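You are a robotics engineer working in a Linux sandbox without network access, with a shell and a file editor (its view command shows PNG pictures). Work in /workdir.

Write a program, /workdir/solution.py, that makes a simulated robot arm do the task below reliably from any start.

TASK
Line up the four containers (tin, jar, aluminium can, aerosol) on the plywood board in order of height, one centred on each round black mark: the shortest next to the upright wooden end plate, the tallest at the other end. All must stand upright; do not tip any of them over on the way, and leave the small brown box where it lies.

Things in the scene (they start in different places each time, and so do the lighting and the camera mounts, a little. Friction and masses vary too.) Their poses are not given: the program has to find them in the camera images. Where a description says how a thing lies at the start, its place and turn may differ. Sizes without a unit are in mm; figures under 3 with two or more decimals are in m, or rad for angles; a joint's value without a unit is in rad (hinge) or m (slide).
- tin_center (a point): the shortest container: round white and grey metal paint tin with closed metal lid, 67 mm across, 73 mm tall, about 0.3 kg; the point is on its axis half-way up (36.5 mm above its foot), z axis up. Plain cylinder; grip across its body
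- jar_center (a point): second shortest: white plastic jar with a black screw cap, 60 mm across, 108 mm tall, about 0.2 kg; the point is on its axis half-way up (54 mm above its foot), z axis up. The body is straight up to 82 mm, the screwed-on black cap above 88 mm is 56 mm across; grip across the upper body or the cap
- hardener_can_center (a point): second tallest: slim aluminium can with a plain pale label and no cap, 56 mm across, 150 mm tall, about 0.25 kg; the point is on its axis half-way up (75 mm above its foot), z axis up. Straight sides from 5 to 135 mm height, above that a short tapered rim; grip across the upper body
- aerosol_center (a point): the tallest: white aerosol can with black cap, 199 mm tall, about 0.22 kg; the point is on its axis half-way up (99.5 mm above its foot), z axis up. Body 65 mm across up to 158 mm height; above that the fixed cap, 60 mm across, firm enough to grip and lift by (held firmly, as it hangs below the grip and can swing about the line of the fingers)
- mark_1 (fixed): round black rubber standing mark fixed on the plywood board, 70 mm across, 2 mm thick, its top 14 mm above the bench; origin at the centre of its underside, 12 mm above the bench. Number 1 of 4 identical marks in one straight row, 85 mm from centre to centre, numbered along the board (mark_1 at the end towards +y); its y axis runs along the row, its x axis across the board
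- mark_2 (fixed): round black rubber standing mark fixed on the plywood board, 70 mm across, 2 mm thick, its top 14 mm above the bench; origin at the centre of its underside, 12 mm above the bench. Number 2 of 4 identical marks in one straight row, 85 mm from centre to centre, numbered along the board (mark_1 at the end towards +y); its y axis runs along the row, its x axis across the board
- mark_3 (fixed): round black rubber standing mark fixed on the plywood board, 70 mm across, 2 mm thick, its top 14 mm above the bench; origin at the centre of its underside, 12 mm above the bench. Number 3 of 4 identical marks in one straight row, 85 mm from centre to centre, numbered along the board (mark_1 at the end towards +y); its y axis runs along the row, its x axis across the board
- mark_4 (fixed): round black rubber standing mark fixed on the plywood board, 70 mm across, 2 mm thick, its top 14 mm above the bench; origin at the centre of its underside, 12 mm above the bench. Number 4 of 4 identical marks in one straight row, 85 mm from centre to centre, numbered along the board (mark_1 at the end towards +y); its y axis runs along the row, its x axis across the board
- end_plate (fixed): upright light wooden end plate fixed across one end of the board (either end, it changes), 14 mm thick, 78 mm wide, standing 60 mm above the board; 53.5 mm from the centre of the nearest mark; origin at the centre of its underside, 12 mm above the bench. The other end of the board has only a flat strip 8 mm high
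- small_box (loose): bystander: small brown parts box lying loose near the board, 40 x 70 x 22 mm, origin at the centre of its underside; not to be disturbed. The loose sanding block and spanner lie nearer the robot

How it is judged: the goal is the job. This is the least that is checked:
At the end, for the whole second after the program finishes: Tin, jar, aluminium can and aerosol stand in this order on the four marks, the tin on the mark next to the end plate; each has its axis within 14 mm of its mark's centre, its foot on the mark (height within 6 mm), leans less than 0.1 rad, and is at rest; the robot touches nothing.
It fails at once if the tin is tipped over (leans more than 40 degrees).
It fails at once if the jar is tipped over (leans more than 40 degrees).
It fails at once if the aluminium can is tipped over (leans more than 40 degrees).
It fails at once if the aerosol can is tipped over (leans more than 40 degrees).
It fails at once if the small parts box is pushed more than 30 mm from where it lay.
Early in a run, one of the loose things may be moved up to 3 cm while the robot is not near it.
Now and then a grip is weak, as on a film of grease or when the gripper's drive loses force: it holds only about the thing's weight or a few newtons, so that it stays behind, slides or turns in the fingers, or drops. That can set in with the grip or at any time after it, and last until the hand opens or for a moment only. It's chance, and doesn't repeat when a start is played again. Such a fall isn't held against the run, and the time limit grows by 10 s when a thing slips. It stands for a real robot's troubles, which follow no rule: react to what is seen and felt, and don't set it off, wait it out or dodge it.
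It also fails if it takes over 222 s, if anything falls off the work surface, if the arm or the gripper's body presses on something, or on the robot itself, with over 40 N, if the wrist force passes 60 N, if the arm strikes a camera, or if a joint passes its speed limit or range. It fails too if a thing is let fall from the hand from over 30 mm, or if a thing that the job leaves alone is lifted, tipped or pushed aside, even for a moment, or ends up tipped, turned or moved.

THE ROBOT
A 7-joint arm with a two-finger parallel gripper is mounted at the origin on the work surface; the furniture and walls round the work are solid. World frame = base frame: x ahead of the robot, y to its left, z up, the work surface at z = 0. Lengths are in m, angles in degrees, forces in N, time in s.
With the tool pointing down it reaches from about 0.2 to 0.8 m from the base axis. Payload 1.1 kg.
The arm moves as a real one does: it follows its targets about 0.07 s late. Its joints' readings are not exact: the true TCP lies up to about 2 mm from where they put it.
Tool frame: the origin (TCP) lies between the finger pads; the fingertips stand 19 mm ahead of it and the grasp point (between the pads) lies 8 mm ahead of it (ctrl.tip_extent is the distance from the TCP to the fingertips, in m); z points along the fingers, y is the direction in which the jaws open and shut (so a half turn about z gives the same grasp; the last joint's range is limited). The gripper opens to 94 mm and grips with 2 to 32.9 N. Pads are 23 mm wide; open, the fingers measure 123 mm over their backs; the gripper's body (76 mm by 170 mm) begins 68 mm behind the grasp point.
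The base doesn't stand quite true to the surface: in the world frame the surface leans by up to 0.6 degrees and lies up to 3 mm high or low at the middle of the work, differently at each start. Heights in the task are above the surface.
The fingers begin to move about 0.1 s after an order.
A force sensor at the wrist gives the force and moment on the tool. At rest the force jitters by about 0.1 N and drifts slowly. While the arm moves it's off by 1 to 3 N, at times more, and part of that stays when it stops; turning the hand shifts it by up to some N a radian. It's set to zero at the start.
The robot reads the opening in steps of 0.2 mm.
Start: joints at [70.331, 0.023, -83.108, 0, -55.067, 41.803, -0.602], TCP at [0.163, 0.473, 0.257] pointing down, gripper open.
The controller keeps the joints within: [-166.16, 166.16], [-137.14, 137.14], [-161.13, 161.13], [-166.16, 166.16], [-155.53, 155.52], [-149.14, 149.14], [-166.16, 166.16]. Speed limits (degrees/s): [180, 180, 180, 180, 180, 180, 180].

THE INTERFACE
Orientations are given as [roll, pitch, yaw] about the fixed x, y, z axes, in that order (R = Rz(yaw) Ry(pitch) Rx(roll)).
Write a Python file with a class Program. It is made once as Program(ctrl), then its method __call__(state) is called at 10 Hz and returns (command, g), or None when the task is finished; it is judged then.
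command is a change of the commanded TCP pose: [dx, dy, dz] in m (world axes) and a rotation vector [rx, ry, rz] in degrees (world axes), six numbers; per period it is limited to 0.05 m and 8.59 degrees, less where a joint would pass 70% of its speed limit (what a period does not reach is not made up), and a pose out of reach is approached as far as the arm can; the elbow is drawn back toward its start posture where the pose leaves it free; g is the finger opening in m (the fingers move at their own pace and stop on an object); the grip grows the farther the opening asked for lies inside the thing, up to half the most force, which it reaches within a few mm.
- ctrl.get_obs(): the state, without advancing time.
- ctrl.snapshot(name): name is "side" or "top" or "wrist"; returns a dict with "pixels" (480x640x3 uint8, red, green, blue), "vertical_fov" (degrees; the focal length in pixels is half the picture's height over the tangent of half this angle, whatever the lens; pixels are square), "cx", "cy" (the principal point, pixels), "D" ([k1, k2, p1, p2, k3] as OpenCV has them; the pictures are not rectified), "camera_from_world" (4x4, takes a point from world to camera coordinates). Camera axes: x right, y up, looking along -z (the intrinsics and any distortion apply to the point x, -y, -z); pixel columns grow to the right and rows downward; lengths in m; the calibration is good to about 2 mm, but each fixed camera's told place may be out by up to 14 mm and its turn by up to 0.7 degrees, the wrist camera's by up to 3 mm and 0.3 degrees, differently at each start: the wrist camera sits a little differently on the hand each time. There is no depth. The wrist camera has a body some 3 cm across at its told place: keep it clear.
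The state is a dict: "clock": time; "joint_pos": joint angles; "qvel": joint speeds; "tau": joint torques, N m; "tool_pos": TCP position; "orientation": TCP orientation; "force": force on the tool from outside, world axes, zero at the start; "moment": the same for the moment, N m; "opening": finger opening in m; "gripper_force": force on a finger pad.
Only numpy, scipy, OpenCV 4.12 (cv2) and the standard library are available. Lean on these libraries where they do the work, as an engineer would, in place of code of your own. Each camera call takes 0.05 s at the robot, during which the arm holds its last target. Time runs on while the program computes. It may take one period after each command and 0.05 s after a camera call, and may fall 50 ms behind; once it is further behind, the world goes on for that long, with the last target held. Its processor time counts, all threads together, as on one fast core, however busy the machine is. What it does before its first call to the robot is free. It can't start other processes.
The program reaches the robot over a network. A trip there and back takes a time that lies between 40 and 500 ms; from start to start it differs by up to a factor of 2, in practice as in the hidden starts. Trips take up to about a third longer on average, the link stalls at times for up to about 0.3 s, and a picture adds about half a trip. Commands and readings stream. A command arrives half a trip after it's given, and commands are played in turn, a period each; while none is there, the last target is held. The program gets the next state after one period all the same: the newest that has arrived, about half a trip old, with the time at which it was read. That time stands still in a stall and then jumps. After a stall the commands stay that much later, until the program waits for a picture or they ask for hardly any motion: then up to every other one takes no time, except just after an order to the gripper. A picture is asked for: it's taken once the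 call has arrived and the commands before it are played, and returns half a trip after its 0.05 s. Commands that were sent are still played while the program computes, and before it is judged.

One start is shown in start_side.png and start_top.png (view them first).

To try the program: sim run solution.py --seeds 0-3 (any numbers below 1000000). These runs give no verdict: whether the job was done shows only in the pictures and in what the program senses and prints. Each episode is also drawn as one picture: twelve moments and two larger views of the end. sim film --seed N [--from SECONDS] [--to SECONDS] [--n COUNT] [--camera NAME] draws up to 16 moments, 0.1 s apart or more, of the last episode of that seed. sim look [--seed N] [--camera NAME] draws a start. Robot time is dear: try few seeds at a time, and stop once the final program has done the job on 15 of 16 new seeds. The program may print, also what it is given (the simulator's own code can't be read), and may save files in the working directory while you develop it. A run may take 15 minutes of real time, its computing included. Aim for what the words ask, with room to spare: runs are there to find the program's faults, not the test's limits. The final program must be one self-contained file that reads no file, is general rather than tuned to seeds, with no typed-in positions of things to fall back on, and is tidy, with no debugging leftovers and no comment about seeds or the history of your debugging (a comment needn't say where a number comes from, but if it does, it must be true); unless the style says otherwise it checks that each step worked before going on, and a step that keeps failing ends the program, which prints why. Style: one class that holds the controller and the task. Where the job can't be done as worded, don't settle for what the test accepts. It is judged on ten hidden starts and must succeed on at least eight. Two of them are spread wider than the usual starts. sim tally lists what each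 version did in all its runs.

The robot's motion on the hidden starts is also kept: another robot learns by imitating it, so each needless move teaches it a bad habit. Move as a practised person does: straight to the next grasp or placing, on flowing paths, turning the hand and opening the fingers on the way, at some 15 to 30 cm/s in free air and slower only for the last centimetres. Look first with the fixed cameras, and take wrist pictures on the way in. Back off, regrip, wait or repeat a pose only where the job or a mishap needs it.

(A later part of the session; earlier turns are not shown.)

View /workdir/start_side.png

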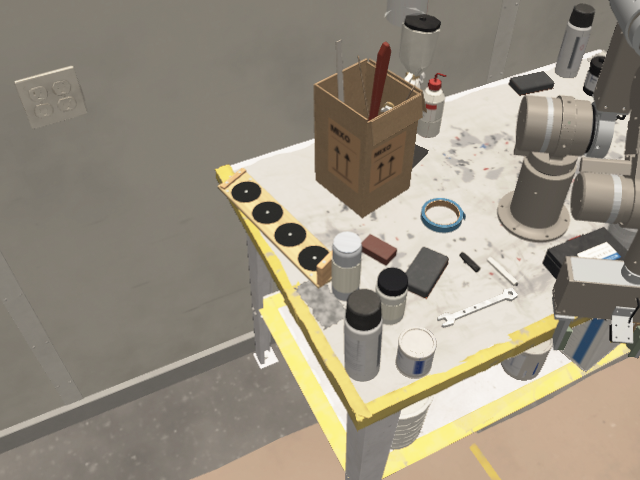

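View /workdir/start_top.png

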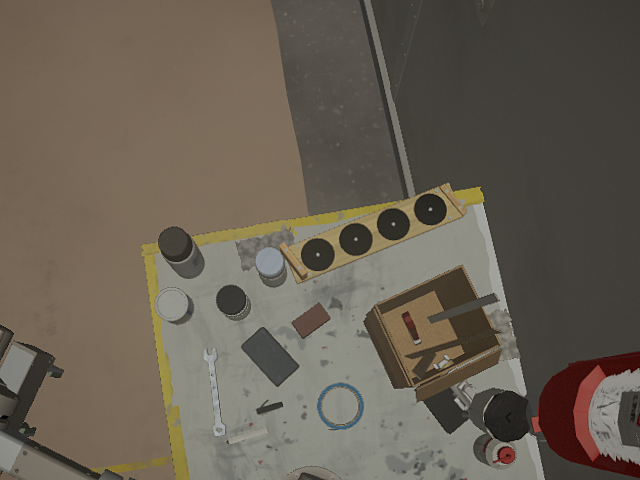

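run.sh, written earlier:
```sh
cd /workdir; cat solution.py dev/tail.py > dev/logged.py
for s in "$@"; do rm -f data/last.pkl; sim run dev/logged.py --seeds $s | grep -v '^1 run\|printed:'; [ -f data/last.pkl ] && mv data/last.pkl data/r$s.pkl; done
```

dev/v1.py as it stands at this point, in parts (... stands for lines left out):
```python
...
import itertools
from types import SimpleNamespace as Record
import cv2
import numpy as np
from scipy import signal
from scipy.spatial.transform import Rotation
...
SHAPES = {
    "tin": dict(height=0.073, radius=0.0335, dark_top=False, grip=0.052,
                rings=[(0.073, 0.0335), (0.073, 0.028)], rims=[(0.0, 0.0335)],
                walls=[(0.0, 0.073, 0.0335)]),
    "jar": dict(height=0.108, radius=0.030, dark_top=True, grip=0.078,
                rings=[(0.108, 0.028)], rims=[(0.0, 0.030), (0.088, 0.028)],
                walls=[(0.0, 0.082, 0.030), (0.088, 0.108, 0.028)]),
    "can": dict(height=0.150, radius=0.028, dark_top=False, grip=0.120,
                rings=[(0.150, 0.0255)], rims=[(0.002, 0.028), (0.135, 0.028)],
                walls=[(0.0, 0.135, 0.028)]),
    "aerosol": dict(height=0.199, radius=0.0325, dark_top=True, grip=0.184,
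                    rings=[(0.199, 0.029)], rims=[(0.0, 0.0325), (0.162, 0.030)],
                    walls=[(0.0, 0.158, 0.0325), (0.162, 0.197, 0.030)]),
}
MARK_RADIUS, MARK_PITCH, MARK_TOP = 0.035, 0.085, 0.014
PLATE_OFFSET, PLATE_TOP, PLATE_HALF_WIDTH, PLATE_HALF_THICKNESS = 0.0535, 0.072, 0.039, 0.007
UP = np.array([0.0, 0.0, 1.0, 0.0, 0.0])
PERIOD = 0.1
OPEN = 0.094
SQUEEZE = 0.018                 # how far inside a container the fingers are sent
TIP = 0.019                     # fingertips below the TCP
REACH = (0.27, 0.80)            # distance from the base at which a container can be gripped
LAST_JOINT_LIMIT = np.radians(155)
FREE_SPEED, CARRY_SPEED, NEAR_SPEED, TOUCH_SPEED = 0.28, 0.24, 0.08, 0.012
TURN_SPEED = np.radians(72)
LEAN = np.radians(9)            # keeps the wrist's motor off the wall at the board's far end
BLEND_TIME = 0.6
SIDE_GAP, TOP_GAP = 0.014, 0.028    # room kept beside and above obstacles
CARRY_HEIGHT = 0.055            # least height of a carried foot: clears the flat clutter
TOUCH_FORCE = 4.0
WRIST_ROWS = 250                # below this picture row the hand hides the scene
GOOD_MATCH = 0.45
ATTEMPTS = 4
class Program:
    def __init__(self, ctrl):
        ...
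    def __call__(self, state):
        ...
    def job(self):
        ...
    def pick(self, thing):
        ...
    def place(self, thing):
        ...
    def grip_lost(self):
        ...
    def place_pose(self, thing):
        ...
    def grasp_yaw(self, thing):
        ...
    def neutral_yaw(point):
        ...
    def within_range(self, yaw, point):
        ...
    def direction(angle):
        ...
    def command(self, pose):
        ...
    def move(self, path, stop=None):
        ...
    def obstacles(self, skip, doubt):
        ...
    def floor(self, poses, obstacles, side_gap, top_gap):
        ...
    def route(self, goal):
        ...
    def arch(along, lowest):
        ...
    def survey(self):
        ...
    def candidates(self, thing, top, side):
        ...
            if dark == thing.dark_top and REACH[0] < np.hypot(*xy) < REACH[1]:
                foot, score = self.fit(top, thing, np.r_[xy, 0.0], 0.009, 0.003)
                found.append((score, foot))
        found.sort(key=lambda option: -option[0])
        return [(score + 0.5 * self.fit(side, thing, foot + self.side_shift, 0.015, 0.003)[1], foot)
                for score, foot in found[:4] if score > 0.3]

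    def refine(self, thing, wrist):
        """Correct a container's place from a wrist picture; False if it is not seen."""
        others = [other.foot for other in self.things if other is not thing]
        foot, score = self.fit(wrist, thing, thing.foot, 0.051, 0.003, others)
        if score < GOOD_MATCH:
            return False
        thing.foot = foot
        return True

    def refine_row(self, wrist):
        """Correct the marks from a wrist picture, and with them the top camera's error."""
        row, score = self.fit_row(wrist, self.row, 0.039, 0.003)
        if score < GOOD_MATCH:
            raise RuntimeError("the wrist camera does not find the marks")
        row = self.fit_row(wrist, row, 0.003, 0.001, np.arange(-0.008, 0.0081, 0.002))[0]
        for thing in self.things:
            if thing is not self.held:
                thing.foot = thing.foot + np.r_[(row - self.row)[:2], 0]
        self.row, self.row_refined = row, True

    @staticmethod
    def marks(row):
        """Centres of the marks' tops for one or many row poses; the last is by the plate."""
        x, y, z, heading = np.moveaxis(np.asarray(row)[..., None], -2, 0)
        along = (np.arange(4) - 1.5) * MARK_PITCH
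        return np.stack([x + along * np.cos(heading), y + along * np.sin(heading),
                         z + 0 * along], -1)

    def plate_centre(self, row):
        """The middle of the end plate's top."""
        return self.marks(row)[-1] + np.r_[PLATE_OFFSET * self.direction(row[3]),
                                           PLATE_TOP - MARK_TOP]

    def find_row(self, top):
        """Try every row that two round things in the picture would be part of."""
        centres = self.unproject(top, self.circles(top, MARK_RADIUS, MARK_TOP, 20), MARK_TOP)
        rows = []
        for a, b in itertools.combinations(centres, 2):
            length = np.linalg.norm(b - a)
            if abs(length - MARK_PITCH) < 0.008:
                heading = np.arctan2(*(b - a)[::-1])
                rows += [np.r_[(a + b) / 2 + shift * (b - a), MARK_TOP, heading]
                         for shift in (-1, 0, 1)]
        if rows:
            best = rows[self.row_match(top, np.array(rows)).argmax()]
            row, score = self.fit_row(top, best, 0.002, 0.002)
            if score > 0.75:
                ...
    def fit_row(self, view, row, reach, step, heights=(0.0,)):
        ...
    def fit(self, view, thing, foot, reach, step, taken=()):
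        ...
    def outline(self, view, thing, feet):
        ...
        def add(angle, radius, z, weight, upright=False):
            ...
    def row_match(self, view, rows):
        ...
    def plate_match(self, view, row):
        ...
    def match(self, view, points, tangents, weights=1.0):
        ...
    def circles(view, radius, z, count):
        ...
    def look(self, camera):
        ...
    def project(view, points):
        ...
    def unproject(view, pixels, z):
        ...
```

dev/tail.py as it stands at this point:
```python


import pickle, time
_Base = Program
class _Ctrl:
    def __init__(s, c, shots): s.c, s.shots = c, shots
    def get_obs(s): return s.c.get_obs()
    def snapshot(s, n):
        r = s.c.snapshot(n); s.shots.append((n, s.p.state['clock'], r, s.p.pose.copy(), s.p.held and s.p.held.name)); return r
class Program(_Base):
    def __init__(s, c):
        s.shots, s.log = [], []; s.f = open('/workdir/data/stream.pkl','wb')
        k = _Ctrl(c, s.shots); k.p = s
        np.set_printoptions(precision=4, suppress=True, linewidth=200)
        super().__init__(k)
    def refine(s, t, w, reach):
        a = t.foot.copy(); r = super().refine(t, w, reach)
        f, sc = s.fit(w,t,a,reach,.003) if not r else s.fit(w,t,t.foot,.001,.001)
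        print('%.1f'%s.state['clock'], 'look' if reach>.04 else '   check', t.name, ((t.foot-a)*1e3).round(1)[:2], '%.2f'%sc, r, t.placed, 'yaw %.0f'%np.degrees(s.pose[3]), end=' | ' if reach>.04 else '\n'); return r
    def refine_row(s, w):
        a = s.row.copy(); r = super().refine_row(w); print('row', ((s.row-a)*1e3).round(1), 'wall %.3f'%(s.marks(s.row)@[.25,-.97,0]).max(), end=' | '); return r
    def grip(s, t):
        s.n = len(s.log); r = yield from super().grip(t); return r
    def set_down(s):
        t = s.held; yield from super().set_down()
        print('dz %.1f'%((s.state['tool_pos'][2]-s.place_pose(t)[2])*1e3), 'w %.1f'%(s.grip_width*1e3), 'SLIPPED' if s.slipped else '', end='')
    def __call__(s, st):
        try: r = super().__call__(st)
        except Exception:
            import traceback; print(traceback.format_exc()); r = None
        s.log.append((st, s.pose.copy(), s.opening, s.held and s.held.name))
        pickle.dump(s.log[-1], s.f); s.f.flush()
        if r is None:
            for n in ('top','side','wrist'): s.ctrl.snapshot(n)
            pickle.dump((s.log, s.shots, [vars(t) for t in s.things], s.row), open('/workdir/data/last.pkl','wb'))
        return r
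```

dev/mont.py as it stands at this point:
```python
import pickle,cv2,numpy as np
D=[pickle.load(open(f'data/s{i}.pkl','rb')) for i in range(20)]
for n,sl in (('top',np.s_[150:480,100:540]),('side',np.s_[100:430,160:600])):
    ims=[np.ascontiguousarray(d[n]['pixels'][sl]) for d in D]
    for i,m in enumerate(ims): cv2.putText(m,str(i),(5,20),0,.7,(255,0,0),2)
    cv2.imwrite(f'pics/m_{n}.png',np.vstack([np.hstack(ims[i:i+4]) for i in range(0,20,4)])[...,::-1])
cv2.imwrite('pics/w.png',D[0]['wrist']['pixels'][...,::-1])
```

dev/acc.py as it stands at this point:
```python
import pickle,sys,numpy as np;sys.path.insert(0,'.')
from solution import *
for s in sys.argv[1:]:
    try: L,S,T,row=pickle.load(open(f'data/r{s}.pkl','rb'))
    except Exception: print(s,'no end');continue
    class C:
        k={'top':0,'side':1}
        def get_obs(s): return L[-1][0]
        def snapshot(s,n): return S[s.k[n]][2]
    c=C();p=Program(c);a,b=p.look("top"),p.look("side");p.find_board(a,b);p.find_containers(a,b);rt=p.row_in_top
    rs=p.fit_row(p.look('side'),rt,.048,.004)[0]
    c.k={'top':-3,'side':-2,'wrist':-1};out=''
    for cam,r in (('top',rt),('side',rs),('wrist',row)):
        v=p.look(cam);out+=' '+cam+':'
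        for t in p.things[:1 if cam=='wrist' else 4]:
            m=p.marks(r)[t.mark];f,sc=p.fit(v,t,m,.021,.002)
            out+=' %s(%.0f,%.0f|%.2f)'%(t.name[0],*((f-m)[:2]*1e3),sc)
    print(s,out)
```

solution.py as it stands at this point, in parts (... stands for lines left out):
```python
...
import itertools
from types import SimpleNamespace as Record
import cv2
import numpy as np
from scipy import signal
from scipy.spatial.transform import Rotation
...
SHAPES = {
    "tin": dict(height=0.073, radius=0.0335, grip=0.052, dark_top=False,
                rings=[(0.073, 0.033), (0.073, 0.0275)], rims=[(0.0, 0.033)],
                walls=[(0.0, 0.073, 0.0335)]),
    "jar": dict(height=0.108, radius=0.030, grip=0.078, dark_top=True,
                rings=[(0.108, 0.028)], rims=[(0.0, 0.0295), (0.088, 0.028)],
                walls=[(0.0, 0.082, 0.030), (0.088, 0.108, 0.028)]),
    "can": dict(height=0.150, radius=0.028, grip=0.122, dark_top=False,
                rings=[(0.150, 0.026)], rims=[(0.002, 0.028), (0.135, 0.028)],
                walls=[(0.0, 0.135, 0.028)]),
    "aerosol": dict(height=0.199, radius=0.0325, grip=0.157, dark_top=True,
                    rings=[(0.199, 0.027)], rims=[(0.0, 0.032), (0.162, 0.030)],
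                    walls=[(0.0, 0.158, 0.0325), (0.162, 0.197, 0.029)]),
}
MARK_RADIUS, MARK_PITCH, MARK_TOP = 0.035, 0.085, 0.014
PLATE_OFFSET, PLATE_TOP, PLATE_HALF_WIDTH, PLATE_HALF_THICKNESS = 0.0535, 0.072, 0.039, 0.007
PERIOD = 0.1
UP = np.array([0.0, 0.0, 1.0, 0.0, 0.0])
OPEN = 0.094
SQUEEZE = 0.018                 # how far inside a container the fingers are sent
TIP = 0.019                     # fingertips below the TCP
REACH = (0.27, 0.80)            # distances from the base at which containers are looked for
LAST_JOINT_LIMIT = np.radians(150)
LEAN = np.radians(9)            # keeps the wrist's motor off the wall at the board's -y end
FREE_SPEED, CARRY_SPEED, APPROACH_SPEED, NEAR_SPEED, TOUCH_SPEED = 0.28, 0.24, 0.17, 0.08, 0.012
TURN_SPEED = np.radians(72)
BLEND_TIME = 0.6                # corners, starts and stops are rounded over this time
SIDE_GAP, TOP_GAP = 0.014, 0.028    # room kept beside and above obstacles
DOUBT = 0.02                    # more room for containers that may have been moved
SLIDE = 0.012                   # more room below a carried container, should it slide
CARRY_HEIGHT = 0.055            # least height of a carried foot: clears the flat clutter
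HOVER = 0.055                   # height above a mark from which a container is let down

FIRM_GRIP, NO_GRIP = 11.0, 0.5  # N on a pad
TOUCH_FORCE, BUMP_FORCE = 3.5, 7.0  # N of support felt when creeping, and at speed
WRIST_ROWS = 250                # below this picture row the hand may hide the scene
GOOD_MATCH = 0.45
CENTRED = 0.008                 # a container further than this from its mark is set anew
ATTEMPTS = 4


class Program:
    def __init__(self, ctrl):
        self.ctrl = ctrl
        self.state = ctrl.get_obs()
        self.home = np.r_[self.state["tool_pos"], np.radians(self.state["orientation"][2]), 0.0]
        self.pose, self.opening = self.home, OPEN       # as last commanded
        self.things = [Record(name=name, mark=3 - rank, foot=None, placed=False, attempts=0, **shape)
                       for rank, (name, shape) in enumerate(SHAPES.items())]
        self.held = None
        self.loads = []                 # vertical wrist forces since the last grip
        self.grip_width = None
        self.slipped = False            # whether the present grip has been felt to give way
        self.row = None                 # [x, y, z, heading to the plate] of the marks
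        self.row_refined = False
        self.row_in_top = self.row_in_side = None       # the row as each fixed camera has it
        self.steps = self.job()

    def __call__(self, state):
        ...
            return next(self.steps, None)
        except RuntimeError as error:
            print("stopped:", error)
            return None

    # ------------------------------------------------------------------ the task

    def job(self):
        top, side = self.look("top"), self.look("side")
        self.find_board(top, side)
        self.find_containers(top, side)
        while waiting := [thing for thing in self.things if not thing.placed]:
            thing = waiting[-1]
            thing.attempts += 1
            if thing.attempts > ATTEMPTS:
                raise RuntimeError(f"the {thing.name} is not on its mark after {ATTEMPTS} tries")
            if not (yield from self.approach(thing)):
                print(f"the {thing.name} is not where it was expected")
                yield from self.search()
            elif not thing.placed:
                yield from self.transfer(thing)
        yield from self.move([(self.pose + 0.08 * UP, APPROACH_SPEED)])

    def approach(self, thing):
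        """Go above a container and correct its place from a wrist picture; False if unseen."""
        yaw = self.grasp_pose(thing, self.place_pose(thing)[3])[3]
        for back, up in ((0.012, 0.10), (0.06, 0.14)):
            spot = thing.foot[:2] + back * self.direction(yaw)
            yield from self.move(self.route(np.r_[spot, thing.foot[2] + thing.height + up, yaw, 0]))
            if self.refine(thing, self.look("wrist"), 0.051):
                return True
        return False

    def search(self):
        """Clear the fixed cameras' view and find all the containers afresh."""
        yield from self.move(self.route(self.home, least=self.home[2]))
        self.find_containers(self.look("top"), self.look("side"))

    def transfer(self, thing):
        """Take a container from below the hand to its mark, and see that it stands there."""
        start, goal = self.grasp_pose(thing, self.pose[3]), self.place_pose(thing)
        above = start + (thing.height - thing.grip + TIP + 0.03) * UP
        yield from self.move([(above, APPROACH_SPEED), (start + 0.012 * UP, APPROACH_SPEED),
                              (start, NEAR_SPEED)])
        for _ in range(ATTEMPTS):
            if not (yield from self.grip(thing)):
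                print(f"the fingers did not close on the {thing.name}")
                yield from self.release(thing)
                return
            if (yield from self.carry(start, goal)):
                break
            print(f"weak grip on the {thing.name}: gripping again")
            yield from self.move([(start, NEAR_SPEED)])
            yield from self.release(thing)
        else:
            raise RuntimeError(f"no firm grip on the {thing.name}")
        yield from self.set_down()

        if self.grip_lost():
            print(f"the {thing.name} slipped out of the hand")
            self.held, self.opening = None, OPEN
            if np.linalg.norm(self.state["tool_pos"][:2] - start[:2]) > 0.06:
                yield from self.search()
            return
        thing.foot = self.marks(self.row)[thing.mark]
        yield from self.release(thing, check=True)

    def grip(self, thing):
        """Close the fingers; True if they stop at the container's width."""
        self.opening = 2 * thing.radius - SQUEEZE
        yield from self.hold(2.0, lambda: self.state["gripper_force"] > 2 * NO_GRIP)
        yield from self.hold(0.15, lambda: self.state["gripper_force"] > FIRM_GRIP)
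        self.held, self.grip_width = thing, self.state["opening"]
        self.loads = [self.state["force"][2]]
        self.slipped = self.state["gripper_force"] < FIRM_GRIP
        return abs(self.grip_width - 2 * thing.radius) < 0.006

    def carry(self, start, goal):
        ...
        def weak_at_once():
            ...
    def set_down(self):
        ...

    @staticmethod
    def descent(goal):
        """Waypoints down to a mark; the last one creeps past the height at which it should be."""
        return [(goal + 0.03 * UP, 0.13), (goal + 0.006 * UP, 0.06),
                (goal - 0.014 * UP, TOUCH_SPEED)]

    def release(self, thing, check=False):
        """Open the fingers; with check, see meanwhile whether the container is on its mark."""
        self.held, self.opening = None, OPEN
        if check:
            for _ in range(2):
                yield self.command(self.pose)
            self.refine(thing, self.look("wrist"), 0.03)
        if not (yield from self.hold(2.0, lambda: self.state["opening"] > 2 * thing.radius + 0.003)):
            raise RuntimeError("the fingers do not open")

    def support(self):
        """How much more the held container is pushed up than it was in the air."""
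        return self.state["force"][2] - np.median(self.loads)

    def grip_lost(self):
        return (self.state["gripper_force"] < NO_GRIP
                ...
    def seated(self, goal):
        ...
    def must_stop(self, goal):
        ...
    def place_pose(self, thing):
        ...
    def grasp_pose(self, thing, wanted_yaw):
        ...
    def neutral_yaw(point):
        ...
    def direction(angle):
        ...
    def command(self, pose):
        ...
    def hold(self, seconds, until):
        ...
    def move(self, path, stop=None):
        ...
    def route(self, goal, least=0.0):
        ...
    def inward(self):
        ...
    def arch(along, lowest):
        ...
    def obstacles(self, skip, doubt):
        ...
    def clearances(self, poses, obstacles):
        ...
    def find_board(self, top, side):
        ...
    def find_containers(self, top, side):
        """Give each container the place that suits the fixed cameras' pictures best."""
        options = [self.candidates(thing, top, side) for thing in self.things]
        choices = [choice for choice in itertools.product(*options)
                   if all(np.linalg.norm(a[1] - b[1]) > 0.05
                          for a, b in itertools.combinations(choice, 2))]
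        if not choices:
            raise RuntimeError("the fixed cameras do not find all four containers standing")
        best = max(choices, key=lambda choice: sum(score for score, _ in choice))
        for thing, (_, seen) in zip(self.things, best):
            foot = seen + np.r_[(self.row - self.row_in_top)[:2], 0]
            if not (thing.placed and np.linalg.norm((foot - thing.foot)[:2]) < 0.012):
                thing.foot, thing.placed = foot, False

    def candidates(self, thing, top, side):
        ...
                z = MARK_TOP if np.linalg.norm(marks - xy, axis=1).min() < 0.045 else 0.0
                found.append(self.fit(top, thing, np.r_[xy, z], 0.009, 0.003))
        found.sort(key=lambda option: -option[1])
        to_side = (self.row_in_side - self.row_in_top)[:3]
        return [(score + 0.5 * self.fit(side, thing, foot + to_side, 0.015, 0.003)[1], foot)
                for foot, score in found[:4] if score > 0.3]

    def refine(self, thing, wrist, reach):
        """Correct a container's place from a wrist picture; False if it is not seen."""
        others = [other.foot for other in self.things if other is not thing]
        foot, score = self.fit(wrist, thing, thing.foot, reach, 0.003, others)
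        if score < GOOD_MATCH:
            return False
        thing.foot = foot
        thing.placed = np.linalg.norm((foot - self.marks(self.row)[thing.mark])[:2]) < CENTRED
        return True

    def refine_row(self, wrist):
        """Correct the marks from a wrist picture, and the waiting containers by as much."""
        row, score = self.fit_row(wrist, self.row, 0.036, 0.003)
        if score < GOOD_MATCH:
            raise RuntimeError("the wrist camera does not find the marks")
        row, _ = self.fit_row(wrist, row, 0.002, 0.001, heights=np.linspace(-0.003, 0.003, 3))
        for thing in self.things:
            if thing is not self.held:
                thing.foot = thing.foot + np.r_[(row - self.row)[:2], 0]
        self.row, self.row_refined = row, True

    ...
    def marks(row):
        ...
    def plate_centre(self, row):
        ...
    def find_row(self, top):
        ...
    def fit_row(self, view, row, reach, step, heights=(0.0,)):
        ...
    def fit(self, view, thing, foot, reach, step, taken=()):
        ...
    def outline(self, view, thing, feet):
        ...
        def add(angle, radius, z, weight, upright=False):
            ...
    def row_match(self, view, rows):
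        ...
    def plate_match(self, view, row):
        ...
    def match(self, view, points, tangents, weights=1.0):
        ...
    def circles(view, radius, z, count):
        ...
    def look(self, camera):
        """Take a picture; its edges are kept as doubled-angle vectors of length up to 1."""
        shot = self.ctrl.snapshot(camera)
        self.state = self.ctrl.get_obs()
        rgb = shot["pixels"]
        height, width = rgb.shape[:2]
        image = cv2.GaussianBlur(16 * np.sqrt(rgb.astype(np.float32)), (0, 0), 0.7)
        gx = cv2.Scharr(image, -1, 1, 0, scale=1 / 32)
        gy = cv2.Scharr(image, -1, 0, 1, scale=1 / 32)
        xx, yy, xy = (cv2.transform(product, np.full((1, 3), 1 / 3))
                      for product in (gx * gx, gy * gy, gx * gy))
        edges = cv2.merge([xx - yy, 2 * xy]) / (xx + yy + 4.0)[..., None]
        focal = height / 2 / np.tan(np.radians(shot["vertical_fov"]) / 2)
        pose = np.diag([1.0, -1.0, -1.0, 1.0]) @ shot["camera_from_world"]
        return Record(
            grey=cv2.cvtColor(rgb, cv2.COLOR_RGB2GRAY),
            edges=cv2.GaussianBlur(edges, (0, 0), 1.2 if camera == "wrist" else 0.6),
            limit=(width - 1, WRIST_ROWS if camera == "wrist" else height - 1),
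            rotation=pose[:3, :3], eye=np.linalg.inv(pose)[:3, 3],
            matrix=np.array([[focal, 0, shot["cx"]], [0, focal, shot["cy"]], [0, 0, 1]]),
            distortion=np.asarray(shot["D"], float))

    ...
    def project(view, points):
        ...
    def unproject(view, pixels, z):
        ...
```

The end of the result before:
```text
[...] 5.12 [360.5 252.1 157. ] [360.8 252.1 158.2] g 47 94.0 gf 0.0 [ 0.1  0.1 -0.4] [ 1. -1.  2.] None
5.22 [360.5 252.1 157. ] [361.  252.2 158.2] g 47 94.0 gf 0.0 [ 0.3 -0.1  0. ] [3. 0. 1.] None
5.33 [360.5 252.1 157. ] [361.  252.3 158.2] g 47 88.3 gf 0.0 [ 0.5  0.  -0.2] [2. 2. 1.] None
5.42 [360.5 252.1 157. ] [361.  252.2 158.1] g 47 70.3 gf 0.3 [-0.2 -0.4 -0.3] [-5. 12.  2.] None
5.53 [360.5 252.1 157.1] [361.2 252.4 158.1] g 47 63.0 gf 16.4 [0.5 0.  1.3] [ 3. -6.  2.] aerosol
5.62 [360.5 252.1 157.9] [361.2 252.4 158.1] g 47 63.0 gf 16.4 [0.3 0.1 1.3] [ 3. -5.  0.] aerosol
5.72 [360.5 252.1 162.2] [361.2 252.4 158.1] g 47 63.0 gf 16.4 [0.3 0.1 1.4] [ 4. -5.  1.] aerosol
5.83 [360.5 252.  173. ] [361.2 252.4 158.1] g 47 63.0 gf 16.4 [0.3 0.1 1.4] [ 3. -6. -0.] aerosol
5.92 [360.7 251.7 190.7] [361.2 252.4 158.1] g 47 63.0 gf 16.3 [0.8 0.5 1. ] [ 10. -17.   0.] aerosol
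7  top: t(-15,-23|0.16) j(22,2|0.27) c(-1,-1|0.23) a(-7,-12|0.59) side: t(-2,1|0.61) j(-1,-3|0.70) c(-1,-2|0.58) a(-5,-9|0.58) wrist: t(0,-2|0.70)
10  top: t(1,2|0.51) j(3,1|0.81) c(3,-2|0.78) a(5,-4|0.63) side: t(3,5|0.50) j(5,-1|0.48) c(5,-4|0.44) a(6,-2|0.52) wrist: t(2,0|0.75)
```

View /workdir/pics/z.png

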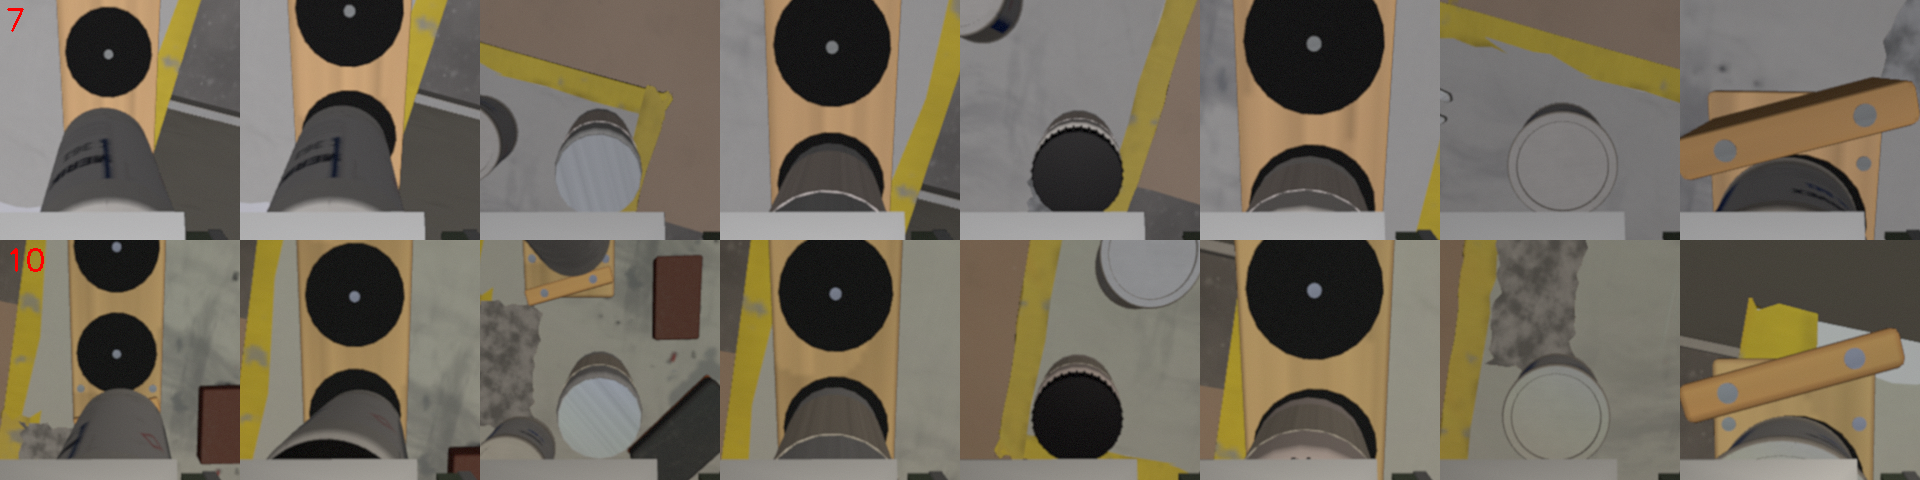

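```bash
cd /workdir; sim film --seed 7 --from 4.2 --to 5.7 --n 16 --camera wrist; sim film --seed 10 --from 4.4 --to 5.9 --n 16 --camera wrist
```

```text
picture: /workdir/pics/part_3_7.png
picture: /workdir/pics/part_4_10.png
```

View /workdir/pics/part_3_7.png

View /workdir/pics/part_4_10.png

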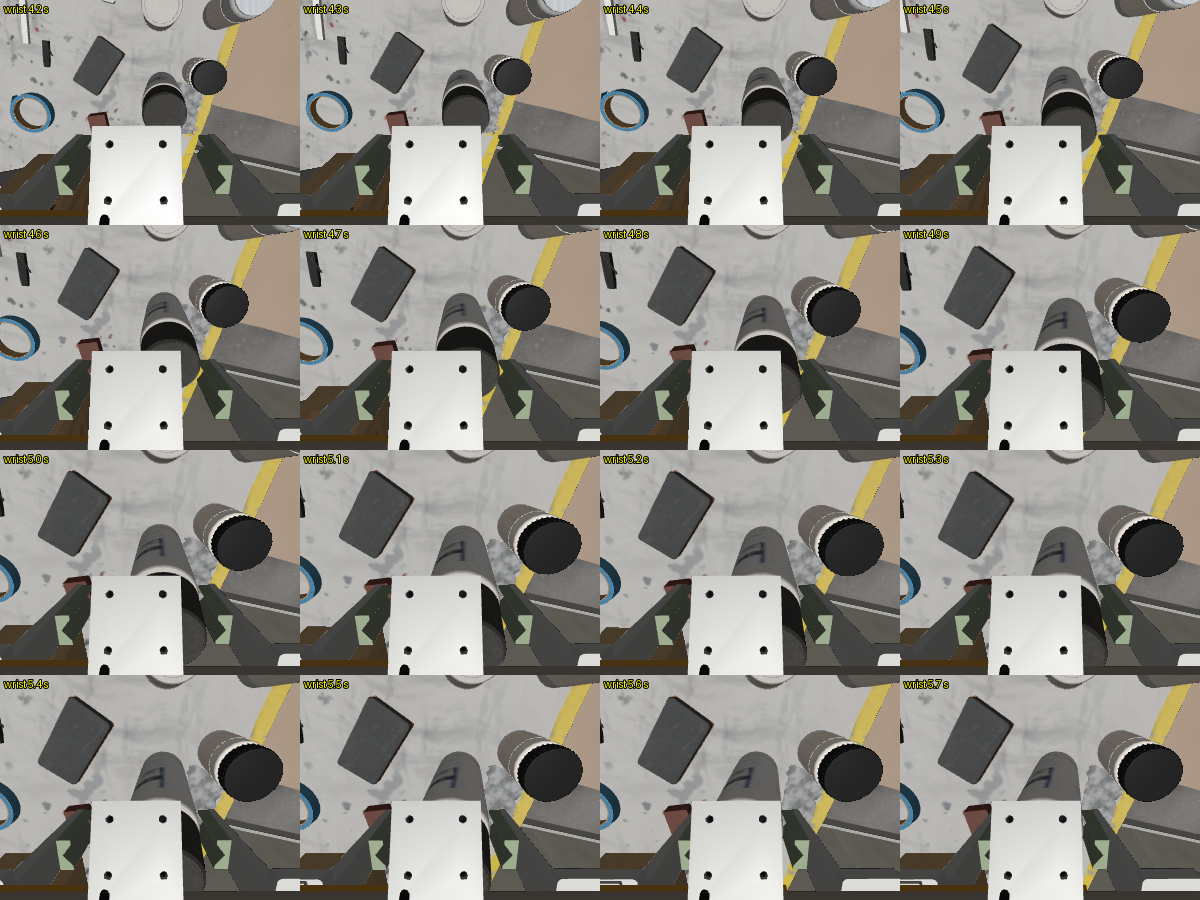

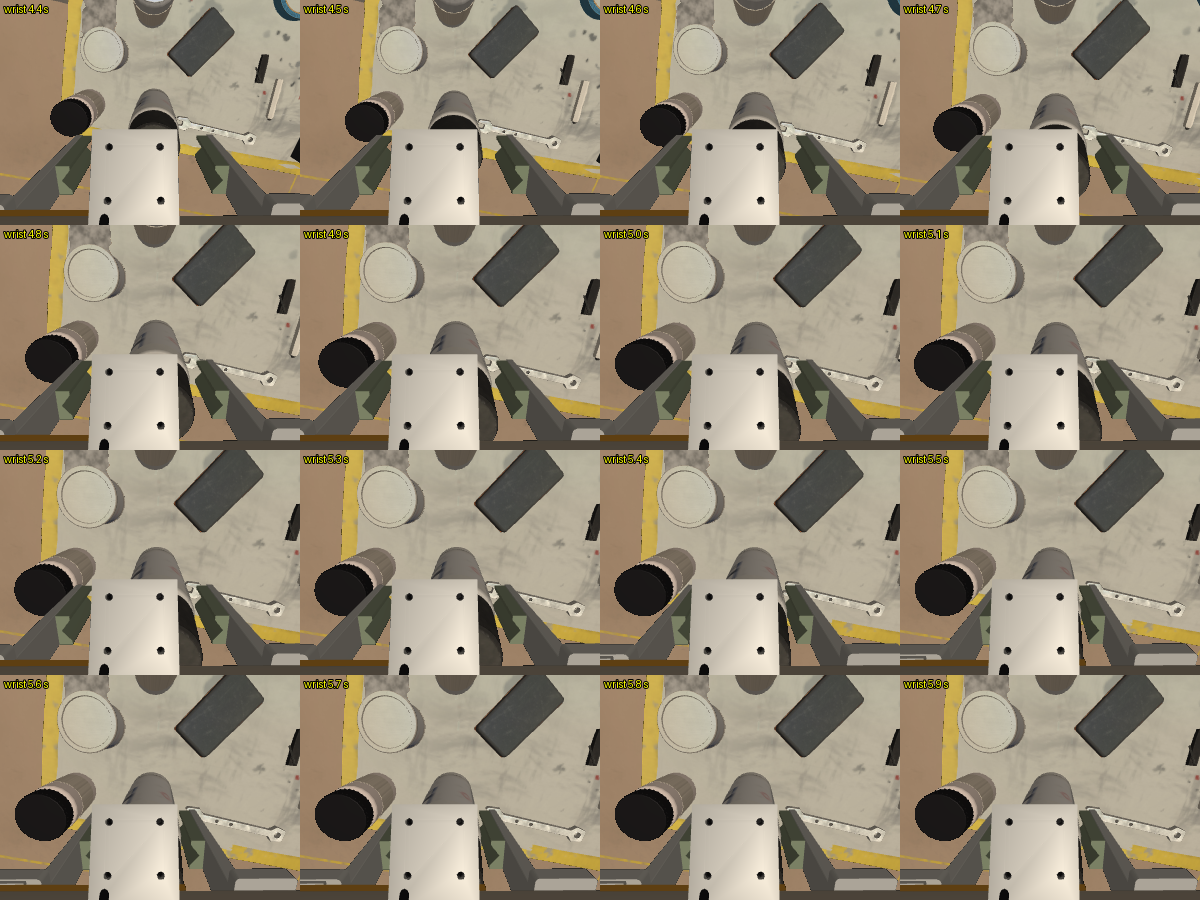

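```bash
cd /workdir; sim film --seed 7 --from 2.8 --to 4.3 --n 16 --camera wrist; cat > dev/c.py <<'E'
import pickle,sys,numpy as np;sys.path.insert(0,'.')
from solution import *
np.set_printoptions(precision=4,suppress=True,linewidth=200)
ims=[]
for s in (7,10):
    L,S,T,row=pickle.load(open(f'data/r{s}.pkl','rb'))
    class C:
        def get_obs(s): return L[-1][0]
        def snapshot(s,n): return s.x
    c=C();p=Program(c)
    for l in L[15:60:5]: print(l[0]['clock'],l[0]['orientation'],np.degrees(l[1][3:]))
    w=S[2];c.x=w[2];v=p.look('wrist');t=p.things[3]
    Rt=Rotation.from_euler("ZXY",[w[3][3],np.pi,w[3][4]]).as_matrix()
    print('eye in cmd tool',Rt.T@(v.eye-w[3][:3]),v.rotation@Rt)
    f,sc=p.fit(v,t,np.r_[w[3][:2],0],.051,.003);print(f,sc,Rt.T@(f-w[3][:3]))
    im=cv2.resize(w[2]['pixels'],None,fx=1.5,fy=1.5)
    for u in p.project(v,p.outline(v,t,f[None])[0])[0]: cv2.circle(im,tuple(((u+.5)*1.5).astype(int)),1,(255,0,0),-1)
    for y in(-.047,0,.047):
      for x in (-.0115,.0115): cv2.circle(im,tuple((p.project(v,w[3][:3]+Rt@[x,y,.019])*1.5).astype(int)),2,(0,255,0),-1)
    ims.append(im)
cv2.imwrite('pics/z.png',np.hstack(ims)[...,::-1])
E
python3 dev/c.py
```

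View /workdir/pics/z.png

View /workdir/pics/part_5_7.png

```text
picture: /workdir/pics/part_5_7.png
2.4917 [-179.7386    0.1689  -80.186 ] [-67.0022   0.    ]
3.0 [179.9      0.0081 -64.249 ] [-60.6633   0.    ]
3.9167 [179.9953   0.0077 -60.6455] [-60.6633   5.6617]
4.425 [179.8329  -7.1277 -60.906 ] [-60.6633   9.    ]
4.925 [-179.87     -9.0052  -60.7901] [-60.6633   9.    ]
5.4167 [179.9846  -9.0004 -60.6408] [-60.6633   9.    ]
5.9167 [-179.9796   -9.0017  -60.6399] [-60.6633   9.    ]
6.425 [179.2919  -8.9963 -60.3663] [-60.6633   9.    ]
6.9167 [-179.7792   -9.1983  -60.0599] [-60.6633   9.    ]
eye in cmd tool [-0.0751 -0.0017 -0.1341] [[-0.0022 -1.      0.0009]
 [ 0.9625 -0.0023 -0.2713]
 [ 0.2713  0.0003  0.9625]]
[0.4059 0.1431 0.    ] 0.6566213977851928 [-0.0074 -0.0007  0.299 ]
2.175 [ 179.6945    0.2615 -173.191 ] [-202.5939    0.    ]
2.6833 [179.7703   0.0532 150.2152] [-237.1788    0.    ]
3.1833 [179.7355  -0.0424 119.3528] [-243.1095    0.    ]
4.025 [179.8435  -0.0331 116.8363] [-243.1095    0.    ]
4.525 [-179.6852    0.0359  116.7709] [-243.1095    0.    ]
5.025 [-179.9237    0.0049  116.8257] [-243.1095    0.    ]
5.525 [179.9183  -0.0152 116.8357] [-243.1095    0.    ]
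6.025 [-179.7025    0.0316  116.8358] [-243.1095    0.    ]
6.525 [-179.7008    0.025   117.2635] [-243.1095    0.    ]
eye in cmd tool [-0.0728 -0.0038 -0.1358] [[-0.0031 -1.      0.0047]
 [ 0.9622 -0.0043 -0.2725]
 [ 0.2725  0.0037  0.9622]]
[0.3603 0.2523 0.    ] 0.7629198036966094 [-0.0211 -0.0031  0.299 ]
```

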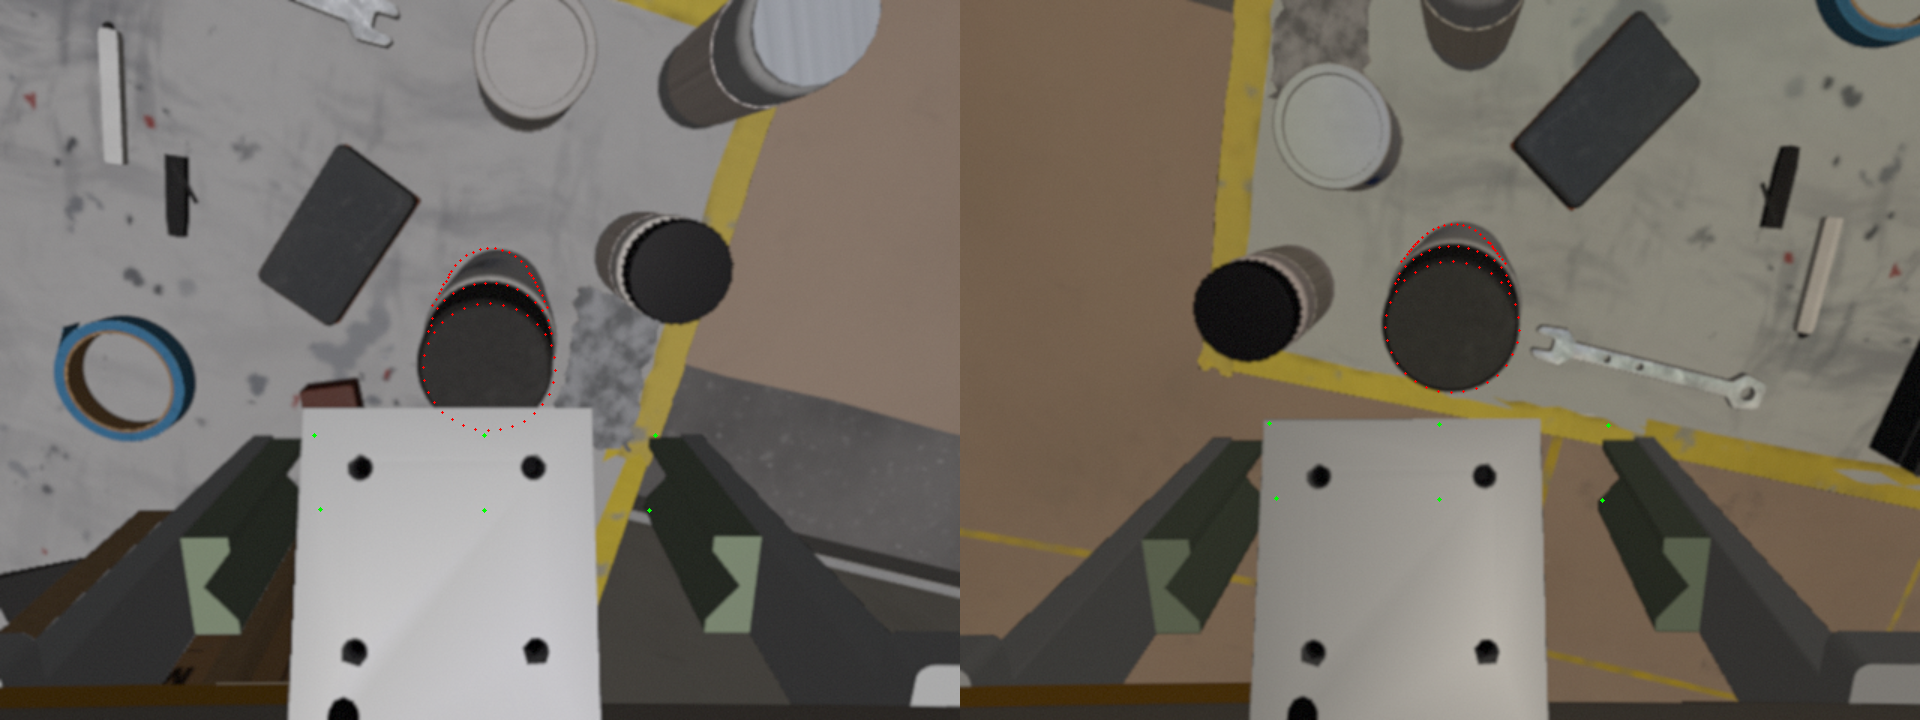

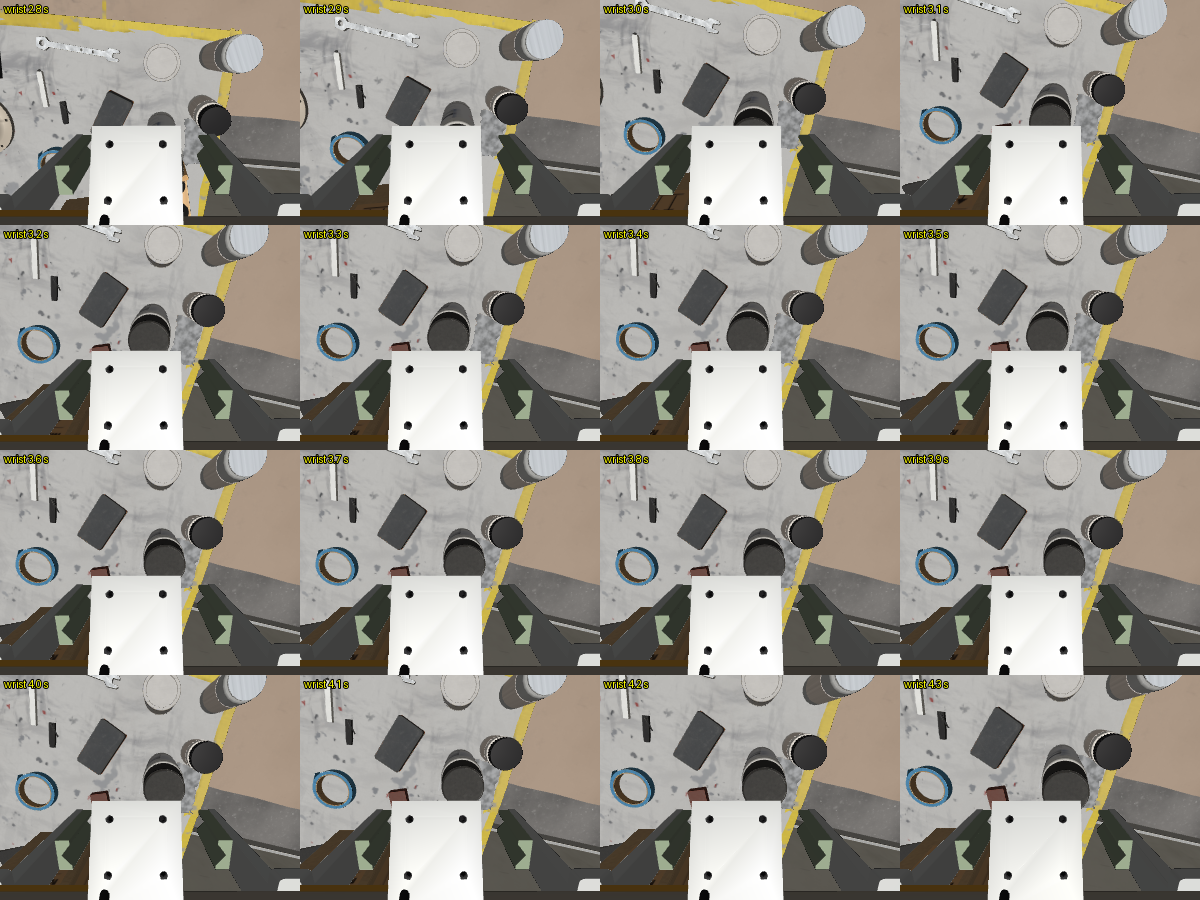

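```bash
cd /workdir; python3 - <<'E'
s=open('solution.py').read()
def rep(a,b):
    global s
    assert s.count(a)==1,(s.count(a),a)
    s=s.replace(a,b)
def between(a,b,new):
    global s
    i=s.index(a);j=s.index(b,i);s=s[:i]+new+s[j:]
rep('''        self.things = [Record(name=name, mark=3 - rank, foot=None, placed=False, attempts=0, **shape)
''','''        self.things = [Record(name=name, mark=3 - rank, foot=None, attempts=0,
                              placed=False, confirmed=False, **shape)
''')
rep('''        self.steps =''','''        self.wrist_shift = 0.0          # the wrist camera's true place, right of its told one
        self.steps =''')
rep('''GOOD_MATCH = 0.45
CENTRED = 0.008 ''','''GOOD_MATCH, SURE_MATCH = 0.45, 0.6
CENTRED = 0.009 ''')
between('    def job(self)','    def search(self)','''    def job(self):
        self.centre_wrist_camera(self.look("wrist"))
        top, side = self.look("top"), self.look("side")
        self.find_board(top, side)
        self.find_containers(top, side)
        while waiting := [thing for thing in self.things if not thing.placed]:
            thing = waiting[-1]
            thing.attempts += 1
            if thing.attempts > ATTEMPTS:
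                raise RuntimeError(f"the {thing.name} is not on its mark after {ATTEMPTS} tries")
            if not (yield from self.approach(thing)):
                print(f"the {thing.name} is not where it was expected")
                yield from self.search()
            elif not thing.placed:
                yield from self.transfer(thing)
                if all(other.placed for other in self.things):
                    yield from self.withdraw(thing)
        print("all four containers stand on their marks")

    def approach(self, thing):
        """Go just above a container and correct its place by the wrist camera; False if unseen."""
        yaw, lean = self.grasp_pose(thing, self.place_pose(thing)[3])[3:]
        for back, up in ((0.02, 0.05), (0.05, 0.13)):
            # The hand hides what is right below it, the more so when leant away from the camera.
            spot = thing.foot[:2] + back * self.direction(yaw)
            height = thing.foot[2] + thing.height + up
            yield from self.move(self.route(np.r_[spot, height, yaw, max(lean, 0.0)]))
            if self.refine(thing, self.look("wrist")):
                return True
        return False

    def withdraw(self, last):
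        """Rise from the last container; whatever is not seen on its mark is to be done again."""
        yield from self.move([(self.pose + 0.10 * UP, FREE_SPEED)])
        self.refine(last, self.look("wrist"))
        if not all(thing.confirmed for thing in self.things):
            self.check_placed(self.look("top"))
        for thing in self.things:
            thing.placed = thing.confirmed

''')
rep('''        above = start + (thing.height - thing.grip + TIP + 0.03) * UP
        yield from self.move([(above, APPROACH_SPEED), (start + 0.012 * UP, APPROACH_SPEED),''','''        above = start + (thing.height - thing.grip + TIP + 0.015) * UP
        yield from self.move([(above, APPROACH_SPEED), (start + 0.012 * UP, APPROACH_SPEED),''')
rep('''            if not (yield from self.grip(thing)):
                print(f"the fingers did not close on the {thing.name}")
                yield''','''            if not (yield from self.grip(thing)):
                yield''')
rep('''        thing.foot = self.marks(self.row)[thing.mark]
        yield from self.release(thing, check=True)
''','''        yield from self.release(thing)
        thing.foot, thing.placed = self.marks(self.row)[thing.mark], True
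''')
rep('''        """Close the fingers; True if they stop at the container's width."""
        self.opening = 2 * thing.radius - SQUEEZE
''','''        """Close the fingers, checking the earlier placings meanwhile; True if it can go on."""
        self.opening = 2 * thing.radius - SQUEEZE
        yield self.command(self.pose)
        if any(other.placed for other in self.things) and not self.check_placed(self.look("top")):
            return False
''')
rep('''        return abs(self.grip_width - 2 * thing.radius) < 0.006
''','''        if abs(self.grip_width - 2 * thing.radius) > 0.006:
            print(f"the fingers did not close on the {thing.name}")
            return False
        return True
''')
between('    def release(','    def support','''    def release(self, thing):
        self.held, self.opening = None, OPEN
        yield self.command(self.pose)
        if not (yield from self.hold(2.0, lambda: self.state["opening"] > 2 * thing.radius + 0.003)):
            raise RuntimeError("the fingers do not open")

''')
between('    def refine(self','    def refine_row','''    def refine(self, thing, wrist):
        """Correct a container's place from a wrist picture; False if it is not seen."""
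        others = [other.foot for other in self.things if other is not thing]
        foot, score = self.fit(wrist, thing, thing.foot, 0.051, 0.003, others)
        if score < GOOD_MATCH:
            return False
        self.note(thing, foot)
        return True

    def check_placed(self, top):
        """Note the placed containers that the arm does not hide; False if one is off its mark."""
        placed = [thing for thing in self.things if thing.placed]
        for thing in placed:
            mark = self.marks(self.row_in_top)[thing.mark]
            foot, score = self.fit(top, thing, mark, 0.033, 0.003)
            if score > SURE_MATCH:
                self.note(thing, self.marks(self.row)[thing.mark] + foot - mark)
                if not thing.placed:
                    print(f"the {thing.name} stands off its mark")
        return all(thing.placed for thing in placed)

    def note(self, thing, foot):
        """Record where a container is seen to stand, and whether that is on its mark."""
        miss = np.linalg.norm((foot - self.marks(self.row)[thing.mark])[:2])
        thing.foot = foot
        thing.placed = thing.confirmed = miss < CENTRED

    def centre_wrist_camera(self, wrist):
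        """Find the camera's sideways error: the open pads' ends lie evenly about the tool axis."""
        tool = Rotation.from_euler("xyz", self.state["orientation"], degrees=True)
        shifts, spans = (grid.reshape(-1, 1, 1) for grid in np.meshgrid(
            np.arange(-0.006, 0.0061, 0.00025), np.arange(0.052, 0.061, 0.00025)))
        x, y, z = tool.as_matrix().T
        along = np.linspace(-0.009, 0.009, 10)[:, None]
        ends = self.state["tool_pos"] - 0.03 * z + along * x - shifts * wrist.rotation[0]
        points = np.concatenate([ends + spans * y, ends - spans * y], 1)
        wrist.limit = wrist.grey.shape[::-1]
        scores = self.match(wrist, points, x)
        if scores.max() > SURE_MATCH:
            self.wrist_shift = shifts.flat[scores.argmax()]

''')
rep('''                thing.foot, thing.placed = foot, False
''','''                thing.foot, thing.placed, thing.confirmed = foot, False, False
''')
rep('''        return Record(
''','''        eye = np.linalg.inv(pose)[:3, 3]
        if camera == "wrist":
            eye += self.wrist_shift * pose[0, :3]
        return Record(
''')
rep('eye=np.linalg.inv(pose)[:3, 3],','eye=eye,')
open('solution.py','w').write(s)
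t=open('dev/tail.py').read()
a=t.index('    def refine(s');b=t.index('    def refine_row')
t=t[:a]+'''    def refine(s, t, w):
        a = t.foot.copy(); r = super().refine(t, w)
        f, sc = s.fit(w,t,a,.051,.003) if not r else s.fit(w,t,t.foot,.001,.001)
        print('\\n%.1f'%s.state['clock'], 'look', t.name, ((t.foot-a)*1e3).round(1)[:2], '%.2f'%sc, '' if r else 'UNSEEN', 'placed' if t.placed else '', 'yaw %.0f'%np.degrees(s.pose[3]), end=' | '); return r
    def check_placed(s, v):
        P = [t for t in s.things if t.placed]; r = super().check_placed(v)
        for t in P:
            m = s.marks(s.row_in_top)[t.mark]; f, sc = s.fit(v,t,m,.033,.003); print('%s(%.0f,%.0f %.2f)'%(t.name[0],*(f-m)[:2]*1e3,sc), end=' ')
        return r
'''+t[b:]
t=t.replace("else '', end='')","else '', end=' ')")
open('dev/tail.py','w').write(t)
E
cat > dev/t5.py <<'E'
import sys,pickle,time;sys.path.insert(0,'.')
from solution import *
class C:
    def __init__(s,d): s.d=d
    def get_obs(s): return s.d['st']
    def snapshot(s,n): return s.d[n]
for i in range(20):
    d=pickle.load(open(f'data/s{i}.pkl','rb'));p=Program(C(d));p.centre_wrist_camera(p.look('wrist'))
    g=d['wrist']['pixels'].astype(float).mean(2);r=np.diff(g[300:306].mean(0))
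    print(i,round(p.wrist_shift*1e3,2),(170+r[170:240].argmax()+360+r[360:430].argmin())/2,end=' ; ')
E
python3 dev/t5.py; sed -i "s/k={'top':0,'side':1}/k={'top':1,'side':2,'wrist':0}/; s/c=C();p=Program(c);/c=C();c.get_obs=lambda:L[0][0];p=Program(c);p.centre_wrist_camera(p.look('wrist'));/" dev/acc.py; echo; bash dev/run.sh 7 10
```

```text
0 -1.0 317.0 ; 1 2.0 303.5 ; 2 -0.5 307.5 ; 3 -0.25 305.5 ; 4 -0.25 311.0 ; 5 -0.75 311.5 ; 6 -1.0 310.0 ; 7 0.75 306.0 ; 8 1.0 306.0 ; 9 -1.25 313.5 ; 10 1.75 305.5 ; 11 -1.0 314.5 ; 12 0.25 306.5 ; 13 -1.5 309.5 ; 14 -0.75 307.5 ; 15 2.75 297.5 ; 16 0.5 309.0 ; 17 0.5 306.0 ; 18 -0.5 309.5 ; 19 1.5 304.5 ; 
seed 7: ran (43.68 s, 0.35 s of it while the program computed)
  peaks (forces smoothed over 0.04 s; joint_speed as a share of its limit): {'wrist_N': 23.92, 'joint_speed': 0.36}
    
    4.0 look aerosol [ 2.3 -3. ] 0.58   yaw -61 | row [-1.2 -5.2 -3.   0. ] wall 0.369 | dz -2.3 w 64.3  
    15.2 look can [3.  0.8] 0.76   yaw -61 | a(-1,1 0.65) dz -2.3 w 55.4  
    25.0 look jar [1.5 2.3] 0.67   yaw -61 | c(-1,0 0.78) a(2,-2 0.59) dz -1.0 w 59.6  
    33.6 look tin [4.5 5.3] 0.75   yaw -61 | j(-3,-3 0.82) c(-1,0 0.78) a(3,-3 0.59) dz -0.8 w 66.5  
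    41.0 look tin [0.8 0.8] 0.70  placed yaw -61 | all four containers stand on their marks
seed 7 drawn, picture: /workdir/pics/film_39_7.png
seed 10: ran (41.52 s, 0.28 s of it while the program computed)
  peaks (forces smoothed over 0.04 s; joint_speed as a share of its limit): {'wrist_N': 14.08, 'joint_speed': 0.31}
    
    3.7 look aerosol [ -0.7 -10.5] 0.77   yaw -243 | row [  3.  -12.7  -6.    0. ] wall 0.381 | dz 3.6 w 63.0  
    12.2 look can [-3.7  1.5] 0.80   yaw -243 | a(4,-5 0.23) dz -0.9 w 55.6  
    21.4 look jar [-4.5  2.3] 0.75   yaw -243 | c(2,-3 0.77) a(4,-5 0.62) dz -1.7 w 59.4  
    31.3 look tin [-2.2  1.5] 0.71   yaw -243 | j(1,-1 0.77) c(2,-2 0.77) a(4,-4 0.62) dz -2.0 w 66.5  
    39.4 look tin [ 0.  -0.7] 0.79  placed yaw -243 | all four containers stand on their marks
seed 10 drawn, picture: /workdir/pics/film_40_10.png
```

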